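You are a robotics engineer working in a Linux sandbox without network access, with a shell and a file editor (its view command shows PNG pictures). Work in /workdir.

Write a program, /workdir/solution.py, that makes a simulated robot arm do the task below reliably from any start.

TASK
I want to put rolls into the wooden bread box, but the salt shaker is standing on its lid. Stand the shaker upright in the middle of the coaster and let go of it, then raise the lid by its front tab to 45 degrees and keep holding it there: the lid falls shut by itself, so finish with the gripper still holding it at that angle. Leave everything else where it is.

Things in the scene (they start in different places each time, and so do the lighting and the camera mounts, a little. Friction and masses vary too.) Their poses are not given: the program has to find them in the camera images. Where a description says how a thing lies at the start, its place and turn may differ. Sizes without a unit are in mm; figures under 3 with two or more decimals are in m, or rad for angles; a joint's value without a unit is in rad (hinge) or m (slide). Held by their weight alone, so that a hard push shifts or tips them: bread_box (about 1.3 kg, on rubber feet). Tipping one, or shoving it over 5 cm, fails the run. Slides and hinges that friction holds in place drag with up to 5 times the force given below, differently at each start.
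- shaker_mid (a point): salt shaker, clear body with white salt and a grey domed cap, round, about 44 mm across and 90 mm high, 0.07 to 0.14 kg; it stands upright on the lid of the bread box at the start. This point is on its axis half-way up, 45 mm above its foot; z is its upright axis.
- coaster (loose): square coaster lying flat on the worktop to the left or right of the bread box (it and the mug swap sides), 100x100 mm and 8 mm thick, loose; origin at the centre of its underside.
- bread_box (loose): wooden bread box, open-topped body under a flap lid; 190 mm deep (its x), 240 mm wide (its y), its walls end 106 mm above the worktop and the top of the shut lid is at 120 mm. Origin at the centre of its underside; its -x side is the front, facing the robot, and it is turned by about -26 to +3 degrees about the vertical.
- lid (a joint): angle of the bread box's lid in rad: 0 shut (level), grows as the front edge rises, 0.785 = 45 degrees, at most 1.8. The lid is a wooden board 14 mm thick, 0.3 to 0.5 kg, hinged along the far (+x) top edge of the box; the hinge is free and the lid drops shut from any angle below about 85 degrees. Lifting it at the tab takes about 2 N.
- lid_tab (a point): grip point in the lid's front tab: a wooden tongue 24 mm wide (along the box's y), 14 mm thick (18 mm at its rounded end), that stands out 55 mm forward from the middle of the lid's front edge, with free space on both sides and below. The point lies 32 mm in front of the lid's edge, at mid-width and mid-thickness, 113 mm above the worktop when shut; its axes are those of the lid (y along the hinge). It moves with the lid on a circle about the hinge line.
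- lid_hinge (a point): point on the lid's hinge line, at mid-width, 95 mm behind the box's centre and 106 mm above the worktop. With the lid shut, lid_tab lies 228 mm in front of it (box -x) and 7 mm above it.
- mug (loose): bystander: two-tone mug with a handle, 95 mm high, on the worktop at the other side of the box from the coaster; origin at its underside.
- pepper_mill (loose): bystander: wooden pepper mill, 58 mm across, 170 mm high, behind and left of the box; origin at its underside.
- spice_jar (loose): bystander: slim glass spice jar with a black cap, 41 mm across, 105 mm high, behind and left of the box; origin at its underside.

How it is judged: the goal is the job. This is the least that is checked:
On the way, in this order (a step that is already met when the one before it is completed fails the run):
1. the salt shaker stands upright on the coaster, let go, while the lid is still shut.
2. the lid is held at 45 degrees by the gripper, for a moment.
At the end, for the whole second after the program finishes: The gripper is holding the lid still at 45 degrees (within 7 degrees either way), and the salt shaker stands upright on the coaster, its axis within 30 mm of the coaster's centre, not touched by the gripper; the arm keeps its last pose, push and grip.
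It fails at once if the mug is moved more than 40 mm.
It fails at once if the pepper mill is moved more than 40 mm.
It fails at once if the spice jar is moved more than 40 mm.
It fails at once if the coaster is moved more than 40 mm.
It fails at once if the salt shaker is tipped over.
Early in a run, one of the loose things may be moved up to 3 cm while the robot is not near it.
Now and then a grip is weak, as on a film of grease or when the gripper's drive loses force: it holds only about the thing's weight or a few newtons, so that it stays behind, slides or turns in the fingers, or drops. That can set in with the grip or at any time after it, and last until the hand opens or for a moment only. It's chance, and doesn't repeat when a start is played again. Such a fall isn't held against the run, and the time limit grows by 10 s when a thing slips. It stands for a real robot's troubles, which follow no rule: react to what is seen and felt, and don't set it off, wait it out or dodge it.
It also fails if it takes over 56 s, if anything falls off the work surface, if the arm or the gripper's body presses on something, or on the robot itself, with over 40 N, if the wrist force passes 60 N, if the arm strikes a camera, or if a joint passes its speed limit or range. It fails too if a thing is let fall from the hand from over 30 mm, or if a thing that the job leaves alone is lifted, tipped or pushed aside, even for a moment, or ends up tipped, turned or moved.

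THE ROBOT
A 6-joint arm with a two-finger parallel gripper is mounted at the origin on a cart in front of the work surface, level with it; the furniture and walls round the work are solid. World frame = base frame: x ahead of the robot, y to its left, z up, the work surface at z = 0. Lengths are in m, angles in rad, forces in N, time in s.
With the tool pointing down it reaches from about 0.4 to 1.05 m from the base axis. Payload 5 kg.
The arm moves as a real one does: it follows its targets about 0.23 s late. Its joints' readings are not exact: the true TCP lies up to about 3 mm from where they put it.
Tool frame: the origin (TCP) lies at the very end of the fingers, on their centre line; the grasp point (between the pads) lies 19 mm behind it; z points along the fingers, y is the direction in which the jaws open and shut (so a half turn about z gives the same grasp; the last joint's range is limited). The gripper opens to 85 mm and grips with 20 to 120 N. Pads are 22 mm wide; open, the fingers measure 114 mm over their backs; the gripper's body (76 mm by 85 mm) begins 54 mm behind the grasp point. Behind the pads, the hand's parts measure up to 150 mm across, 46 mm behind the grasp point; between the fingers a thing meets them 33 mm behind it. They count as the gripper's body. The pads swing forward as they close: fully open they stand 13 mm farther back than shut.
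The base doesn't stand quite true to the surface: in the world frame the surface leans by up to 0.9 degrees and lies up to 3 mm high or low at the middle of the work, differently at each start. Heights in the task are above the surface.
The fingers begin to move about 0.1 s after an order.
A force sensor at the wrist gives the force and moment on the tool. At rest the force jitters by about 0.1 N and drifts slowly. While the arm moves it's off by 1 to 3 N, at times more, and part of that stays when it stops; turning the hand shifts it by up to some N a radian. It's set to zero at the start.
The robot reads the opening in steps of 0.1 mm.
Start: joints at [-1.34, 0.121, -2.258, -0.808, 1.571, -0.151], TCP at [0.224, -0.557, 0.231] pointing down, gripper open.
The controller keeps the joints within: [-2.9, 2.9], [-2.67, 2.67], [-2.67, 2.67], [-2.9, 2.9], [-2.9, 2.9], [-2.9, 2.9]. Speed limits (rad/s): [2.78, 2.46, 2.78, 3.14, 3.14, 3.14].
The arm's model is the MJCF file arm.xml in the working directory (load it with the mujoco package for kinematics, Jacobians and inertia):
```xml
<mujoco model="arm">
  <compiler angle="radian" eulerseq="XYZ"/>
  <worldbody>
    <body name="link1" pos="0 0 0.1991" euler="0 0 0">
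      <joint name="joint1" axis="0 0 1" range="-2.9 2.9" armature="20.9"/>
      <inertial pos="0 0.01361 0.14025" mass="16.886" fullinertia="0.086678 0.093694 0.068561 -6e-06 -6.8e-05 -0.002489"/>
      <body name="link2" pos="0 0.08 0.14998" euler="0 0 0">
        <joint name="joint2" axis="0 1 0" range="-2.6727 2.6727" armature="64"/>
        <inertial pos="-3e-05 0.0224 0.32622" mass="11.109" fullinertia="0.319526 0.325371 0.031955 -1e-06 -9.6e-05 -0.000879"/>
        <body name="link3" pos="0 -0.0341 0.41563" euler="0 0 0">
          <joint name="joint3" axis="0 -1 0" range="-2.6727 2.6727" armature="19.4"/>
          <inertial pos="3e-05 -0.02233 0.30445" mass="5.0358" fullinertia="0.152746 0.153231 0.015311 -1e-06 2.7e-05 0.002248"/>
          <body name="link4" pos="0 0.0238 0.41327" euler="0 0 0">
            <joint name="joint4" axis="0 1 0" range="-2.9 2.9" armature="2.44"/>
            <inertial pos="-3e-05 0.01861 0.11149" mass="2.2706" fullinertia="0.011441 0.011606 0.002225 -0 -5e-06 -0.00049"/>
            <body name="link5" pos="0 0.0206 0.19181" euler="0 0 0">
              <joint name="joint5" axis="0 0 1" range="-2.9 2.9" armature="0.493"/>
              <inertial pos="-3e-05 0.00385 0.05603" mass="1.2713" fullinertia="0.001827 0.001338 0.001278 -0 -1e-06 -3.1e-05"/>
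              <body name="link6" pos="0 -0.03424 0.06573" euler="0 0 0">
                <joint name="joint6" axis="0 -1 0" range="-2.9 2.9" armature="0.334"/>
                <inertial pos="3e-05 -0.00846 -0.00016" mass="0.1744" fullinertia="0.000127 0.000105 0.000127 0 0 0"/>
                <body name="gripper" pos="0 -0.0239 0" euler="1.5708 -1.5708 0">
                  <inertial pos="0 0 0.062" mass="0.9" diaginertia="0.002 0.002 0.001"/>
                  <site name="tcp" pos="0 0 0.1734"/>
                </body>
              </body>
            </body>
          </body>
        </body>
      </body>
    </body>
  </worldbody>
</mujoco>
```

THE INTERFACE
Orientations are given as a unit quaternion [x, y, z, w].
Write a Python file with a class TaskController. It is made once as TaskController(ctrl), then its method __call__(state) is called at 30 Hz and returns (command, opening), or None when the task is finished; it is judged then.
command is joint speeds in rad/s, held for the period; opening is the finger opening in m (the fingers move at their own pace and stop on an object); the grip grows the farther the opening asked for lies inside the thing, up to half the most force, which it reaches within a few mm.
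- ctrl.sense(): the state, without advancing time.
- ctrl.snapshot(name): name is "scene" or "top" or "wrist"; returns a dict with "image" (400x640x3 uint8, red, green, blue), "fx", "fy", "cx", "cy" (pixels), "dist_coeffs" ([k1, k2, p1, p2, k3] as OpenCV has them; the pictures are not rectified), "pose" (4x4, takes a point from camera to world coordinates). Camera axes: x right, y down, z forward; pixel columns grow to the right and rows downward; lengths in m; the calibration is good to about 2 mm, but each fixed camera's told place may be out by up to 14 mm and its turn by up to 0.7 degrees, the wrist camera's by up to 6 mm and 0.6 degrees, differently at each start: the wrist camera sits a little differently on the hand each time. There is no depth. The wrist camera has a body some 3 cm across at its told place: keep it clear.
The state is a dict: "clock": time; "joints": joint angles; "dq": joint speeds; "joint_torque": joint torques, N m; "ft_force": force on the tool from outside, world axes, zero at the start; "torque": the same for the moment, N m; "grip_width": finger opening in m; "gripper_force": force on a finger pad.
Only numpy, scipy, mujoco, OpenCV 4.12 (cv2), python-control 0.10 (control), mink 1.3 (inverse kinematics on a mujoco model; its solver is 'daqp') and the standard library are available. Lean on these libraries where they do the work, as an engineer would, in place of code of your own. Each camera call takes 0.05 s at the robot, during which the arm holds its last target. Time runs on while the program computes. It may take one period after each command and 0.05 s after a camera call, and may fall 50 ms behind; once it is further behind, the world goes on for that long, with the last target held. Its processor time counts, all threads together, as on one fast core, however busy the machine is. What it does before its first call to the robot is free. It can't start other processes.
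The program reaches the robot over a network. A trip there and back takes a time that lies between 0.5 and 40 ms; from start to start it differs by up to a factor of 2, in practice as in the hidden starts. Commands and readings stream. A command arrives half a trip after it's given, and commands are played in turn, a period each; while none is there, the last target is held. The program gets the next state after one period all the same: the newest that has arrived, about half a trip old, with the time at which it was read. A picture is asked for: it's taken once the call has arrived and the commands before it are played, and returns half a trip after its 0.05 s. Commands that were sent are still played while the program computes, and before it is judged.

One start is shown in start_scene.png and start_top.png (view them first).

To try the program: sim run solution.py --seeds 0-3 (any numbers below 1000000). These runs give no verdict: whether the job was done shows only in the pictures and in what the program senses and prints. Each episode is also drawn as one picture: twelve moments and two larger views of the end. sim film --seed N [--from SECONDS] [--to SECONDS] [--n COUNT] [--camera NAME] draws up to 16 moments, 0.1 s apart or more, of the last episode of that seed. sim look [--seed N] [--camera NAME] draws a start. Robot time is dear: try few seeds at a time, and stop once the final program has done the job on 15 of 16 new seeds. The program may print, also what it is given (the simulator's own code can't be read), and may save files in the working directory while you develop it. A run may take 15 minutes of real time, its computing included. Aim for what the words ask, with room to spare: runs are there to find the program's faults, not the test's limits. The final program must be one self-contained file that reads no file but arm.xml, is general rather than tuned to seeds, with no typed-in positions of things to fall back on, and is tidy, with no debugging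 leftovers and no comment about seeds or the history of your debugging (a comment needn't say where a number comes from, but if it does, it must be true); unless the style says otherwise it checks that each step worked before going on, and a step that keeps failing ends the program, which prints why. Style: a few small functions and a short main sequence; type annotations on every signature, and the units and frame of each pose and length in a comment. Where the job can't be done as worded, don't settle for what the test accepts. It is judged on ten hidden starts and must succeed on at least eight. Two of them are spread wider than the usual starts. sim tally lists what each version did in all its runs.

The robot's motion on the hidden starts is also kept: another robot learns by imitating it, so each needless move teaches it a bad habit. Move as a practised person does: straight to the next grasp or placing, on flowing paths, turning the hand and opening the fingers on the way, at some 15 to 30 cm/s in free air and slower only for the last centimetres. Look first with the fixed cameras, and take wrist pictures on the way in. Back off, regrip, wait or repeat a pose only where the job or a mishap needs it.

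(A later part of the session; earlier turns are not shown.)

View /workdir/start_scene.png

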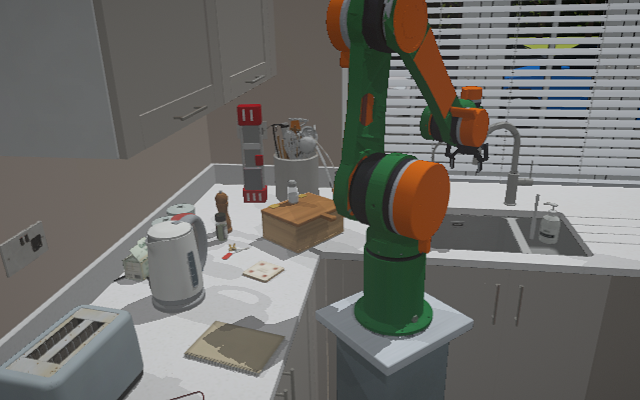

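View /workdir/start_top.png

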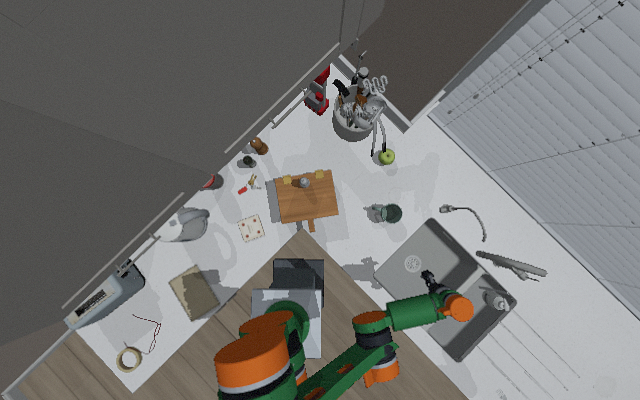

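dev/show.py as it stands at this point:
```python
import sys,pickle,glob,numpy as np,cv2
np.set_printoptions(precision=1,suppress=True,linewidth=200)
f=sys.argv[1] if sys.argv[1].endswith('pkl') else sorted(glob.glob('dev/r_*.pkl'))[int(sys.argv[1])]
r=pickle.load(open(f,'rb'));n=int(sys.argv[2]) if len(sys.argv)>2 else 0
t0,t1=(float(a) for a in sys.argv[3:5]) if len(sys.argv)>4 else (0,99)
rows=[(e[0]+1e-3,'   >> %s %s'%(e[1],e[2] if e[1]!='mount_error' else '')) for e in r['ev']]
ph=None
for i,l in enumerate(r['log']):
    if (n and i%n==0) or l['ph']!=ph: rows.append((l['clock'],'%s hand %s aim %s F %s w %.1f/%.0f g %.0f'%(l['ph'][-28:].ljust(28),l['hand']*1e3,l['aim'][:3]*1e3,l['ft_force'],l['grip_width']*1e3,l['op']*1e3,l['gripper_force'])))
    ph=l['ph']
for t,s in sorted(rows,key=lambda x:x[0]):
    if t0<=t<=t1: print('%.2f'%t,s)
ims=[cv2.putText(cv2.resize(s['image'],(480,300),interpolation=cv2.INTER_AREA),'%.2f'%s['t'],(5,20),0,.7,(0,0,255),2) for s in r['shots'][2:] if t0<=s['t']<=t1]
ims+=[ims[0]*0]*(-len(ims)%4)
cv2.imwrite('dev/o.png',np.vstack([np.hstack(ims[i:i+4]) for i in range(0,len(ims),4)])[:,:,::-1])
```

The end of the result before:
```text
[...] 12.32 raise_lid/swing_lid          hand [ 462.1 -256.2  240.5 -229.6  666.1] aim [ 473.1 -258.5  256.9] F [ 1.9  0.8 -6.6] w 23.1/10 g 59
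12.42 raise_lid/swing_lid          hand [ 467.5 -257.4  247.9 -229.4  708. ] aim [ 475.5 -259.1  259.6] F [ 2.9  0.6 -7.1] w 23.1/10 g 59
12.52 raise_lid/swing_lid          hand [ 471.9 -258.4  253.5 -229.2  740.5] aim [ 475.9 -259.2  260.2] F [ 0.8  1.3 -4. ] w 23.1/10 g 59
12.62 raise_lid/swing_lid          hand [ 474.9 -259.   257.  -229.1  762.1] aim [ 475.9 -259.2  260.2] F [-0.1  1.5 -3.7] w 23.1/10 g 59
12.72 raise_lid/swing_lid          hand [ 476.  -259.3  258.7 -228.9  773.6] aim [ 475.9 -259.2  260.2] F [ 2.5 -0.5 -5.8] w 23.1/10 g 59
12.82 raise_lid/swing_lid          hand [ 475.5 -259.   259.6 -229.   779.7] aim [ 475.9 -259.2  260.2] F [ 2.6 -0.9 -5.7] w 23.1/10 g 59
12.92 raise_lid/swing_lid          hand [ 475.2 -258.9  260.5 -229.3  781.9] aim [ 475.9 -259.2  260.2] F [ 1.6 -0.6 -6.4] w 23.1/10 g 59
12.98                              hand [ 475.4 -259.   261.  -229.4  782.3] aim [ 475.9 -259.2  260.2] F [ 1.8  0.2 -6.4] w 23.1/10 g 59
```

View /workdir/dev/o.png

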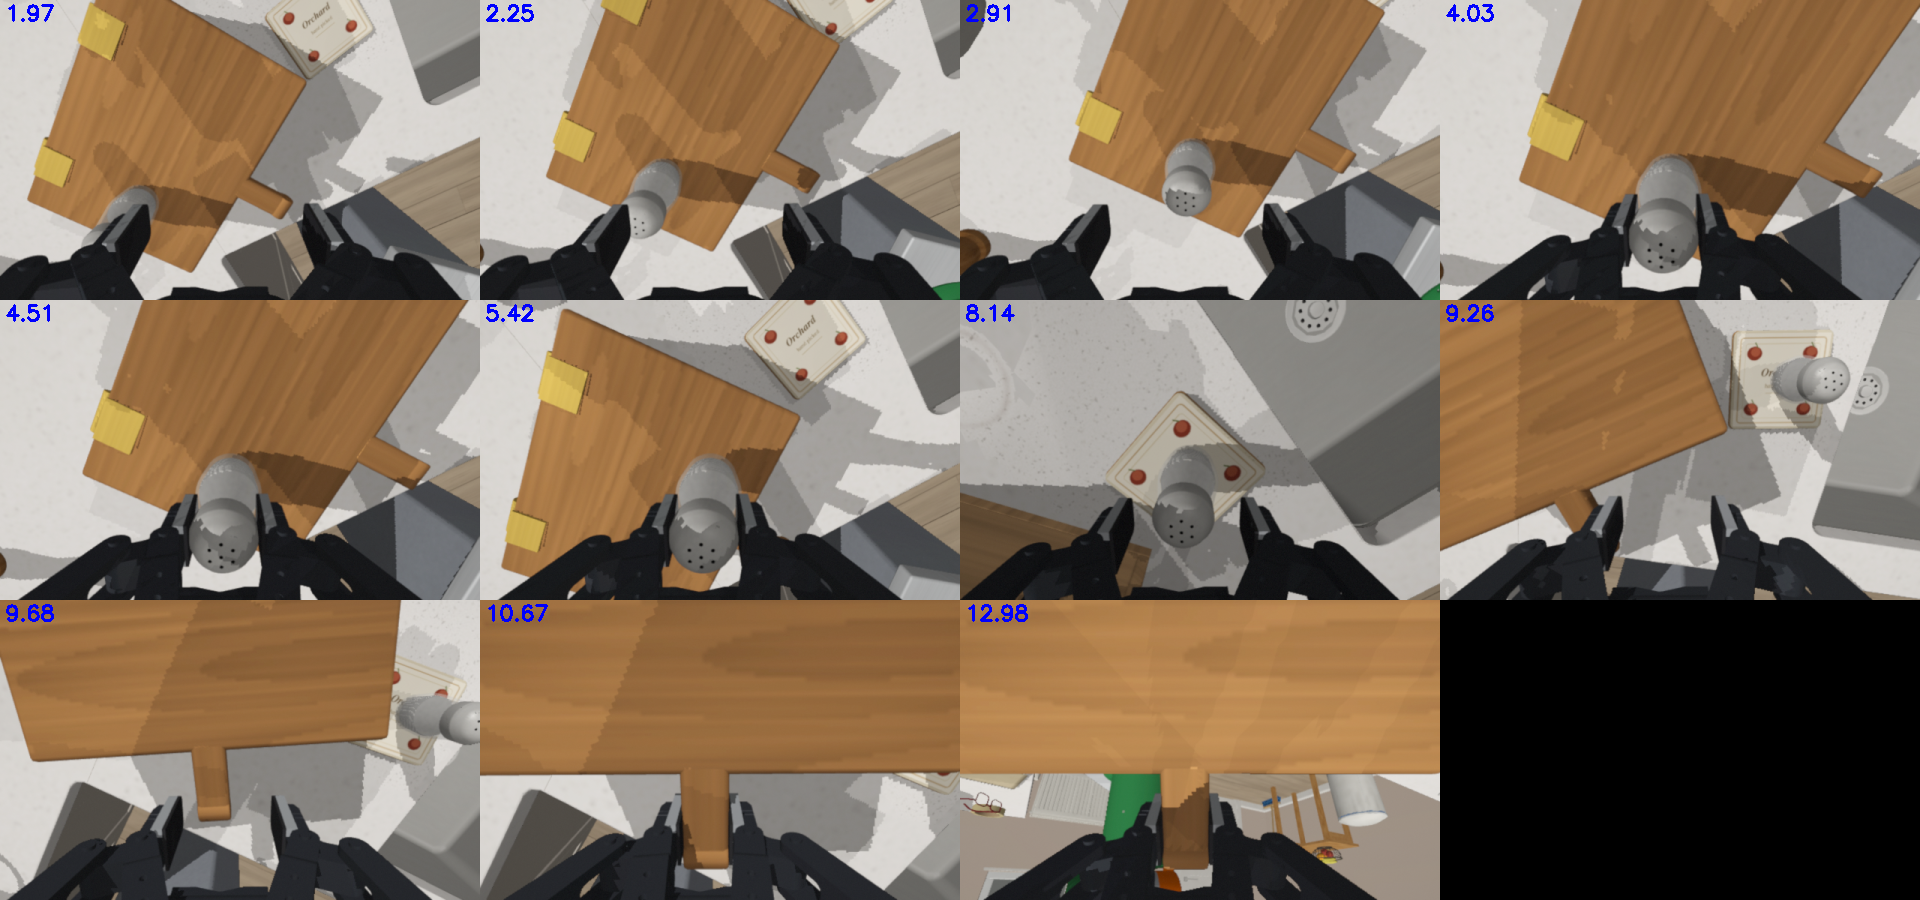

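```bash
cd /workdir; python dev/show.py 1 1 7.2 8.8 | cut -c1-170; python dev/show.py 1 0 | cut -c1-170;  python dev/show.py 1 4 10.5 15 | cut -c1-170; python dev/show.py 1 >/dev/null
```

View /workdir/pics/film_7_18.png

```text
7.22 move_shaker/carry_shaker     hand [408.6 122.8 104.3   1.  154.2] aim [406.6 119.4  69.5] F [-1.1 -0.1 -0.6] w 34.7/27 g 59
7.26 move_shaker/carry_shaker     hand [408.3 122.2  98.6   1.  156.4] aim [406.6 119.4  66.9] F [-0.7 -1.3 -0.4] w 34.7/27 g 59
7.29 move_shaker/carry_shaker     hand [408.  121.7  93.2   1.1 158.1] aim [406.6 119.4  65. ] F [-0.9 -1.7 -0.8] w 34.7/27 g 59
7.33 move_shaker/carry_shaker     hand [407.8 121.3  88.1   1.1 159.6] aim [406.6 119.4  63.8] F [-0.  -2.2 -1.9] w 34.7/27 g 59
7.36 move_shaker/carry_shaker     hand [407.4 121.   83.2   1.1 161.1] aim [406.6 119.4  63.4] F [ 1.2 -0.6 -1.7] w 34.7/27 g 59
7.39 move_shaker/carry_shaker     hand [407.  120.8  78.7   1.2 162.6] aim [406.6 119.4  63.4] F [ 0.4  0.2 -2.1] w 34.7/27 g 59
7.42 aker/carry_shaker/touch_down hand [406.5 120.6  74.5   1.2 164.2] aim [406.6 119.4  62.9] F [-0.  -0.2 -0.9] w 34.7/27 g 59
7.46 aker/carry_shaker/touch_down hand [405.9 120.4  70.8   1.3 165.8] aim [406.6 119.4  62.4] F [ 0.4  0.  -0.4] w 34.7/27 g 59
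7.49 aker/carry_shaker/touch_down hand [405.3 120.3  67.6   1.4 167.4] aim [406.6 119.4  61.9] F [ 0.6 -0.4 -1.2] w 34.7/27 g 59
7.53 aker/carry_shaker/touch_down hand [404.7 120.2  65.1   1.4 168.5] aim [406.6 119.4  61.4] F [-0.1 -0.9 -0.7] w 34.7/27 g 59
7.56 aker/carry_shaker/touch_down hand [404.5 120.1  63.2   1.4 168.9] aim [406.6 119.4  60.9] F [ 0.1 -0.7 -1.7] w 34.7/27 g 59
7.59 aker/carry_shaker/touch_down hand [404.5 120.1  62.1   1.4 168.2] aim [406.6 119.4  60.4] F [ 0.  -0.7 -1.7] w 34.7/27 g 59
7.62 aker/carry_shaker/touch_down hand [405.  120.   61.6   1.4 166.3] aim [406.6 119.4  59.9] F [ 0.1 -0.2 -1. ] w 34.7/27 g 59
7.66 aker/carry_shaker/touch_down hand [405.7 120.1  61.6   1.3 163.5] aim [406.6 119.4  59.4] F [ 0.2 -0.6 -0.7] w 34.7/27 g 59
7.69 aker/carry_shaker/touch_down hand [406.6 120.1  62.    1.2 160.3] aim [406.6 119.4  58.9] F [ 0.2 -1.  -0.7] w 34.7/27 g 59
7.72 aker/carry_shaker/touch_down hand [407.5 120.1  62.5   1.1 156.9] aim [406.6 119.4  58.4] F [ 0.3 -0.3 -0.8] w 34.7/27 g 59
7.76 aker/carry_shaker/touch_down hand [408.3 120.1  62.9   1.  153.9] aim [406.6 119.4  57.9] F [ 0.3 -0.6 -0.4] w 34.7/27 g 59
7.79 aker/carry_shaker/touch_down hand [408.9 120.1  63.1   0.9 151.5] aim [406.6 119.4  57.4] F [ 0.3 -0.7 -0.3] w 34.7/27 g 59
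7.83 aker/carry_shaker/touch_down hand [409.3 120.1  63.1   0.9 149.8] aim [406.6 119.4  56.9] F [ 0.1 -0.7 -0.6] w 34.7/27 g 59
7.86 aker/carry_shaker/touch_down hand [409.5 120.1  62.8   0.8 148.9] aim [406.6 119.4  56.4] F [ 0.2 -0.6 -0.3] w 34.7/27 g 59
7.89 aker/carry_shaker/touch_down hand [409.6 120.   62.3   0.7 148.6] aim [406.6 119.4  55.9] F [ 0.2 -0.4 -0.5] w 34.7/27 g 59
7.92 aker/carry_shaker/touch_down hand [409.4 120.   61.6   0.7 148.9] aim [406.6 119.4  55.4] F [ 0.1 -0.8 -0.5] w 34.7/27 g 59
7.96 aker/carry_shaker/touch_down hand [409.2 119.9  60.7   0.6 149.5] aim [406.6 119.4  54.9] F [-0.1 -0.8 -0.7] w 34.7/27 g 59
7.99 aker/carry_shaker/touch_down hand [408.9 119.9  59.7   0.5 150.4] aim [406.6 119.4  54.4] F [ 0.1 -0.7 -1.2] w 34.7/27 g 59
8.03 aker/carry_shaker/touch_down hand [408.6 119.8  58.8   0.5 151.3] aim [406.6 119.4  53.9] F [ 0.3 -0.6 -0.7] w 34.7/27 g 59
8.06 aker/carry_shaker/touch_down hand [408.3 119.8  57.8   0.4 152.1] aim [406.6 119.4  53.4] F [ 0.4 -0.7 -0.9] w 34.7/27 g 59
8.09 aker/carry_shaker/touch_down hand [408.  119.7  56.9   0.4 152.8] aim [406.6 119.4  52.9] F [-0.1 -0.3 -0.9] w 34.7/27 g 59
8.12 aker/carry_shaker/touch_down hand [407.8 119.7  56.2   0.4 153.2] aim [406.6 119.4  52.4] F [ 0.1 -0.8 -0.6] w 34.7/27 g 59
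8.16 aker/carry_shaker/touch_down hand [407.7 119.7  55.5   0.4 153.4] aim [406.6 119.4  51.9] F [-0.  -0.1 -0.4] w 34.7/27 g 59
8.19 aker/carry_shaker/touch_down hand [407.6 119.7  54.9   0.3 153.4] aim [406.6 119.4  51.4] F [-0.2 -0.2 -0.6] w 34.7/27 g 59
8.22 aker/carry_shaker/touch_down hand [407.6 119.7  54.4   0.3 153.3] aim [406.6 119.4  50.9] F [ 0.2 -0.9 -0.7] w 34.7/27 g 59
8.26 aker/carry_shaker/touch_down hand [407.6 119.6  54.    0.3 153. ] aim [406.6 119.4  50.4] F [-0.1 -0.5 -0.5] w 34.7/27 g 59
8.29 aker/carry_shaker/touch_down hand [407.6 119.6  53.5   0.3 152.6] aim [406.6 119.4  49.9] F [-0.1 -0.5 -0.9] w 34.7/27 g 59
8.32 aker/carry_shaker/touch_down hand [407.7 119.6  53.1   0.3 152.2] aim [406.6 119.4  49.4] F [-0.2 -0.6 -0.5] w 34.7/27 g 59
8.36 aker/carry_shaker/touch_down hand [407.7 119.6  52.7   0.3 151.8] aim [406.6 119.4  48.9] F [ 0.1 -0.6 -0.8] w 34.7/27 g 59
8.39 aker/carry_shaker/touch_down hand [407.7 119.6  52.3   0.3 151.5] aim [406.6 119.4  48.4] F [ 0.2 -1.  -1. ] w 34.7/27 g 59
8.43 _shaker/leave_shaker/release hand [407.8 119.6  51.8   0.3 151. ] aim [407.8 119.6  51.8] F [-2.9 -0.9 14.1] w 34.7/62 g 62
8.46 _shaker/leave_shaker/release hand [408.1 119.6  51.7   0.3 149.6] aim [407.8 119.6  51.8] F [-6.  -1.2 36. ] w 34.7/62 g 65
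8.49 _shaker/leave_shaker/release hand [408.6 119.6  51.6   0.3 147.7] aim [407.8 119.6  51.8] F [-7.5 -2.4 46.1] w 34.8/62 g 67
8.53 _shaker/leave_shaker/release hand [408.8 119.6  51.5   0.4 146.7] aim [407.8 119.6  51.8] F [-10.1  -2.2  61. ] w 34.8/62 g 69
8.56 _shaker/leave_shaker/release hand [408.4 119.6  51.    0.4 148. ] aim [407.8 119.6  51.8] F [ 0.3 -0.4 -0.1] w 38.4/62 g 0
8.59 _shaker/leave_shaker/release hand [407.7 119.5  50.5   0.5 150.5] aim [407.8 119.6  51.8] F [ 0.5 -0.5 -0.1] w 43.0/62 g 0
8.62 _shaker/leave_shaker/release hand [407.2 119.4  50.1   0.5 152.6] aim [407.8 119.6  51.8] F [ 0.3 -0.5 -0.3] w 47.9/62 g 0
8.66 e_shaker/leave_shaker/follow hand [407.  119.3  50.1   0.5 153.4] aim [407.8 119.6  52.5] F [-0.3 -0.4 -0. ] w 52.9/62 g 0
8.69 e_shaker/leave_shaker/follow hand [407.2 119.3  50.4   0.5 153.1] aim [407.8 119.6  54.3] F [-0.4 -0.6 -0. ] w 57.8/62 g 0
8.72 e_shaker/leave_shaker/follow hand [407.4 119.3  50.7   0.5 152.5] aim [407.8 119.6  57.2] F [-0.2 -1.  -0. ] w 61.4/62 g 0
8.76 e_shaker/leave_shaker/follow hand [407.5 119.3  51.1   0.4 152. ] aim [407.8 119.6  61. ] F [ 0.2 -0.4  0.2] w 61.9/62 g 0
8.79 e_shaker/leave_shaker/follow hand [407.5 119.4  51.4   0.4 152.3] aim [407.8 119.6  65.7] F [ 0.5 -0.4 -0.2] w 62.0/62 g 0
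0.00 e_shaker/reach_shaker/follow hand [  223.5  -556.7   231.1 -1189.      0.6] aim [ 223.6 -556.5  231.1] F [0. 0. 0.] w 85.4/85 g 0
0.00    >> fit_box [ 562.5  -35.8   -0.1 -338.6]
0.00    >> guess_shaker [602.7  45.  119.9]
0.00    >> find_coaster [413.  130.4   8. ]
0.00    >> mount_error 
0.00    >> placing_attitude (np.float64(0.0), 0.1456182895304143)
3.17    >> fit_box [ 556.5  -45.5   -1.4 -346. ]
3.17    >> find_coaster None
3.17    >> find_shaker [597.3  41.1 118.6]
3.82    >> find_shaker [595.5  39.1 118.6]
4.41 move_shaker/lift_shaker/grip hand [ 593.4   41.8  173.1 -594.4  147.5] aim [593.2  40.6 163.8] F [-0.5  0.3 -0. ] w 85.0/27 g 0
4.94    >> find_shaker [594.9  40.7 118.6]
4.94 ve_shaker/lift_shaker/follow hand [ 594.4   40.6  166.  -594.5  141.9] aim [593.2  40.6 164.3] F [-2.2 -0.7  8.7] w 34.8/27 g 59
5.42    >> find_shaker [592.5  41.1 128.5]
5.42    >> sag -0.00014030464341250855
5.42    >> placing_attitude (np.float64(0.0), 0.1456182895304143)
5.42 move_shaker/carry_shaker     hand [ 591.8   40.9  175.9 -594.5  148.8] aim [592.7  40.9 187.8] F [-0.9  0.  -1.8] w 34.7/27 g 59
5.91    >> find_coaster None
6.26    >> find_coaster None
6.61    >> find_coaster [407.1 119.9   8. ]
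7.42 aker/carry_shaker/touch_down hand [406.5 120.6  74.5   1.2 164.2] aim [406.6 119.4  62.9] F [-0.  -0.2 -0.9] w 34.7/27 g 59
8.43 _shaker/leave_shaker/release hand [407.8 119.6  51.8   0.3 151. ] aim [407.8 119.6  51.8] F [-2.9 -0.9 14.1] w 34.7/62 g 62
8.66 e_shaker/leave_shaker/follow hand [407.  119.3  50.1   0.5 153.4] aim [407.8 119.6  52.5] F [-0.3 -0.4 -0. ] w 52.9/62 g 0
9.06 raise_lid/reach_tab/follow   hand [405.1 119.3  67.4   0.4 168.6] aim [407.8 119.2 117.2] F [ 0.1  0.  -0.7] w 62.0/62 g 0
9.06    >> find_coaster [407.1 119.2   8. ]
9.06    >> find_shaker [407.  120.4   4.4]
9.84    >> fit_box [ 555.9  -47.8   -2.8 -351.3]
10.26    >> fit_box [ 556.9  -47.    -0.4 -345.8]
10.85 raise_lid/grip               hand [ 428.4   -0.   102.9 -347.4  157.3] aim [429.1  -1.   93.8] F [ 0.4 -0.   0.1] w 52.0/10 g 0
11.25 raise_lid/swing_lid          hand [ 429.3   -0.6   95.  -345.8  151.4] aim [429.1  -1.   94. ] F [-4.5  2.  -2.2] w 23.1/10 g 59
13.57                              hand [ 483.9  -21.5  260.7 -343.9  936.1] aim [484.8 -21.1 260.5] F [-5.7 -0.6  2.9] w 23.1/10 g 59
10.62 raise_lid/reach_tab/follow   hand [ 429.3   -0.1  124.2 -347.4  153.1] aim [428.9  -1.  101.9] F [0.7 0.4 0.3] w 52.0/52 g 0
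10.75 raise_lid/reach_tab/follow   hand [ 429.2   -0.2  112.  -347.6  154.3] aim [429.1  -1.   94.9] F [ 0.5 -0.2 -0.2] w 52.0/52 g 0
10.85 raise_lid/grip               hand [ 428.4   -0.   102.9 -347.4  157.3] aim [429.1  -1.   93.8] F [ 0.4 -0.   0.1] w 52.0/10 g 0
10.88 raise_lid/grip               hand [ 428.2    0.   100.3 -347.   158.4] aim [429.1  -1.   93.8] F [ 0.5 -0.7  0. ] w 52.0/10 g 0
11.02 raise_lid/grip               hand [ 427.4    0.2   93.8 -345.9  160.8] aim [429.1  -1.   93.8] F [ 0.4 -0.5 -1.1] w 43.7/10 g 0
11.15 raise_lid/grip               hand [ 428.9   -0.4   94.3 -345.9  154.2] aim [429.1  -1.   93.8] F [-1.3  1.9  1.1] w 23.8/10 g 6
11.25 raise_lid/swing_lid          hand [ 429.3   -0.6   95.  -345.8  151.4] aim [429.1  -1.   94. ] F [-4.5  2.  -2.2] w 23.1/10 g 59
11.33 raise_lid/swing_lid          hand [ 429.5   -0.7   95.2 -345.8  150.1] aim [429.   -1.   94.5] F [-4.6  1.5 -2.5] w 23.1/10 g 59
11.47 raise_lid/swing_lid          hand [ 429.3   -0.8   95.  -345.8  151.2] aim [428.8  -0.9 100. ] F [ 5.8 -1.  -1.6] w 23.1/10 g 59
11.60 raise_lid/swing_lid          hand [ 427.    -0.7   94.3 -345.5  169.2] aim [428.8  -0.9 110.2] F [ 8.7 -1.5  6.4] w 23.1/10 g 60
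11.73 raise_lid/swing_lid          hand [ 426.    -0.6   99.1 -345.3  200. ] aim [429.5  -1.1 124. ] F [1.7 0.9 1.4] w 23.1/10 g 60
11.87 raise_lid/swing_lid          hand [ 426.3   -0.7  109.6 -345.   243.4] aim [431.3  -1.8 140.7] F [-6.1  1.   1.3] w 23.1/10 g 59
12.00 raise_lid/swing_lid          hand [ 428.8   -1.5  124.5 -344.8  298.5] aim [434.7  -3.  159.1] F [-6.2  0.9  0.6] w 23.1/10 g 59
12.13 raise_lid/swing_lid          hand [ 432.1   -2.5  141.8 -344.7  366.8] aim [439.8  -4.9 178.3] F [-5.9 -0.2 -0.5] w 23.1/10 g 59
12.27 raise_lid/swing_lid          hand [ 436.2   -4.   160.2 -344.5  445.3] aim [446.5  -7.3 197.1] F [-7.3 -0.8 -0.3] w 23.1/10 g 59
12.40 raise_lid/swing_lid          hand [ 441.8   -6.   179.7 -344.4  528. ] aim [454.5 -10.1 214.6] F [-6.5  1.  -1.1] w 23.1/10 g 59
12.53 raise_lid/swing_lid          hand [ 448.4   -8.4  198.4 -344.2  613.1] aim [463.  -13.2 230. ] F [-6.4 -0.7 -1.4] w 23.1/10 g 59
12.67 raise_lid/swing_lid          hand [ 455.9  -11.2  215.3 -344.1  695.9] aim [471.2 -16.2 242.8] F [-5.6 -0.2 -0. ] w 23.1/10 g 59
12.80 raise_lid/swing_lid          hand [ 464.1  -14.2  230.2 -344.   771.4] aim [478.2 -18.7 252.3] F [-5.8 -1.   0.5] w 23.1/10 g 59
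12.93 raise_lid/swing_lid          hand [ 471.8  -17.1  242.4 -343.9  835.9] aim [483.1 -20.4 258.4] F [-6.7 -0.5  1.5] w 23.1/10 g 59
13.07 raise_lid/swing_lid          hand [ 478.4  -19.5  251.2 -343.9  885.5] aim [484.8 -21.1 260.5] F [-5.2 -1.4  2.5] w 23.1/10 g 59
13.20 raise_lid/swing_lid          hand [ 482.8  -21.1  256.4 -344.   916.6] aim [484.8 -21.1 260.5] F [-4.8 -1.   3.1] w 23.1/10 g 59
13.33 raise_lid/swing_lid          hand [ 484.   -21.6  258.7 -344.   930.5] aim [484.8 -21.1 260.5] F [-5.5 -0.7  3.3] w 23.1/10 g 59
13.47 raise_lid/swing_lid          hand [ 483.9  -21.5  260.1 -343.9  935.2] aim [484.8 -21.1 260.5] F [-6.1 -0.3  3.4] w 23.1/10 g 59
13.57                              hand [ 483.9  -21.5  260.7 -343.9  936.1] aim [484.8 -21.1 260.5] F [-5.7 -0.6  2.9] w 23.1/10 g 59
Traceback (most recent call last):
  File "/workdir/dev/show.py", line 14, in <module>
    ims+=[ims[0]*0]*(-len(ims)%4)
          ~~~^^^
IndexError: list index out of range
```

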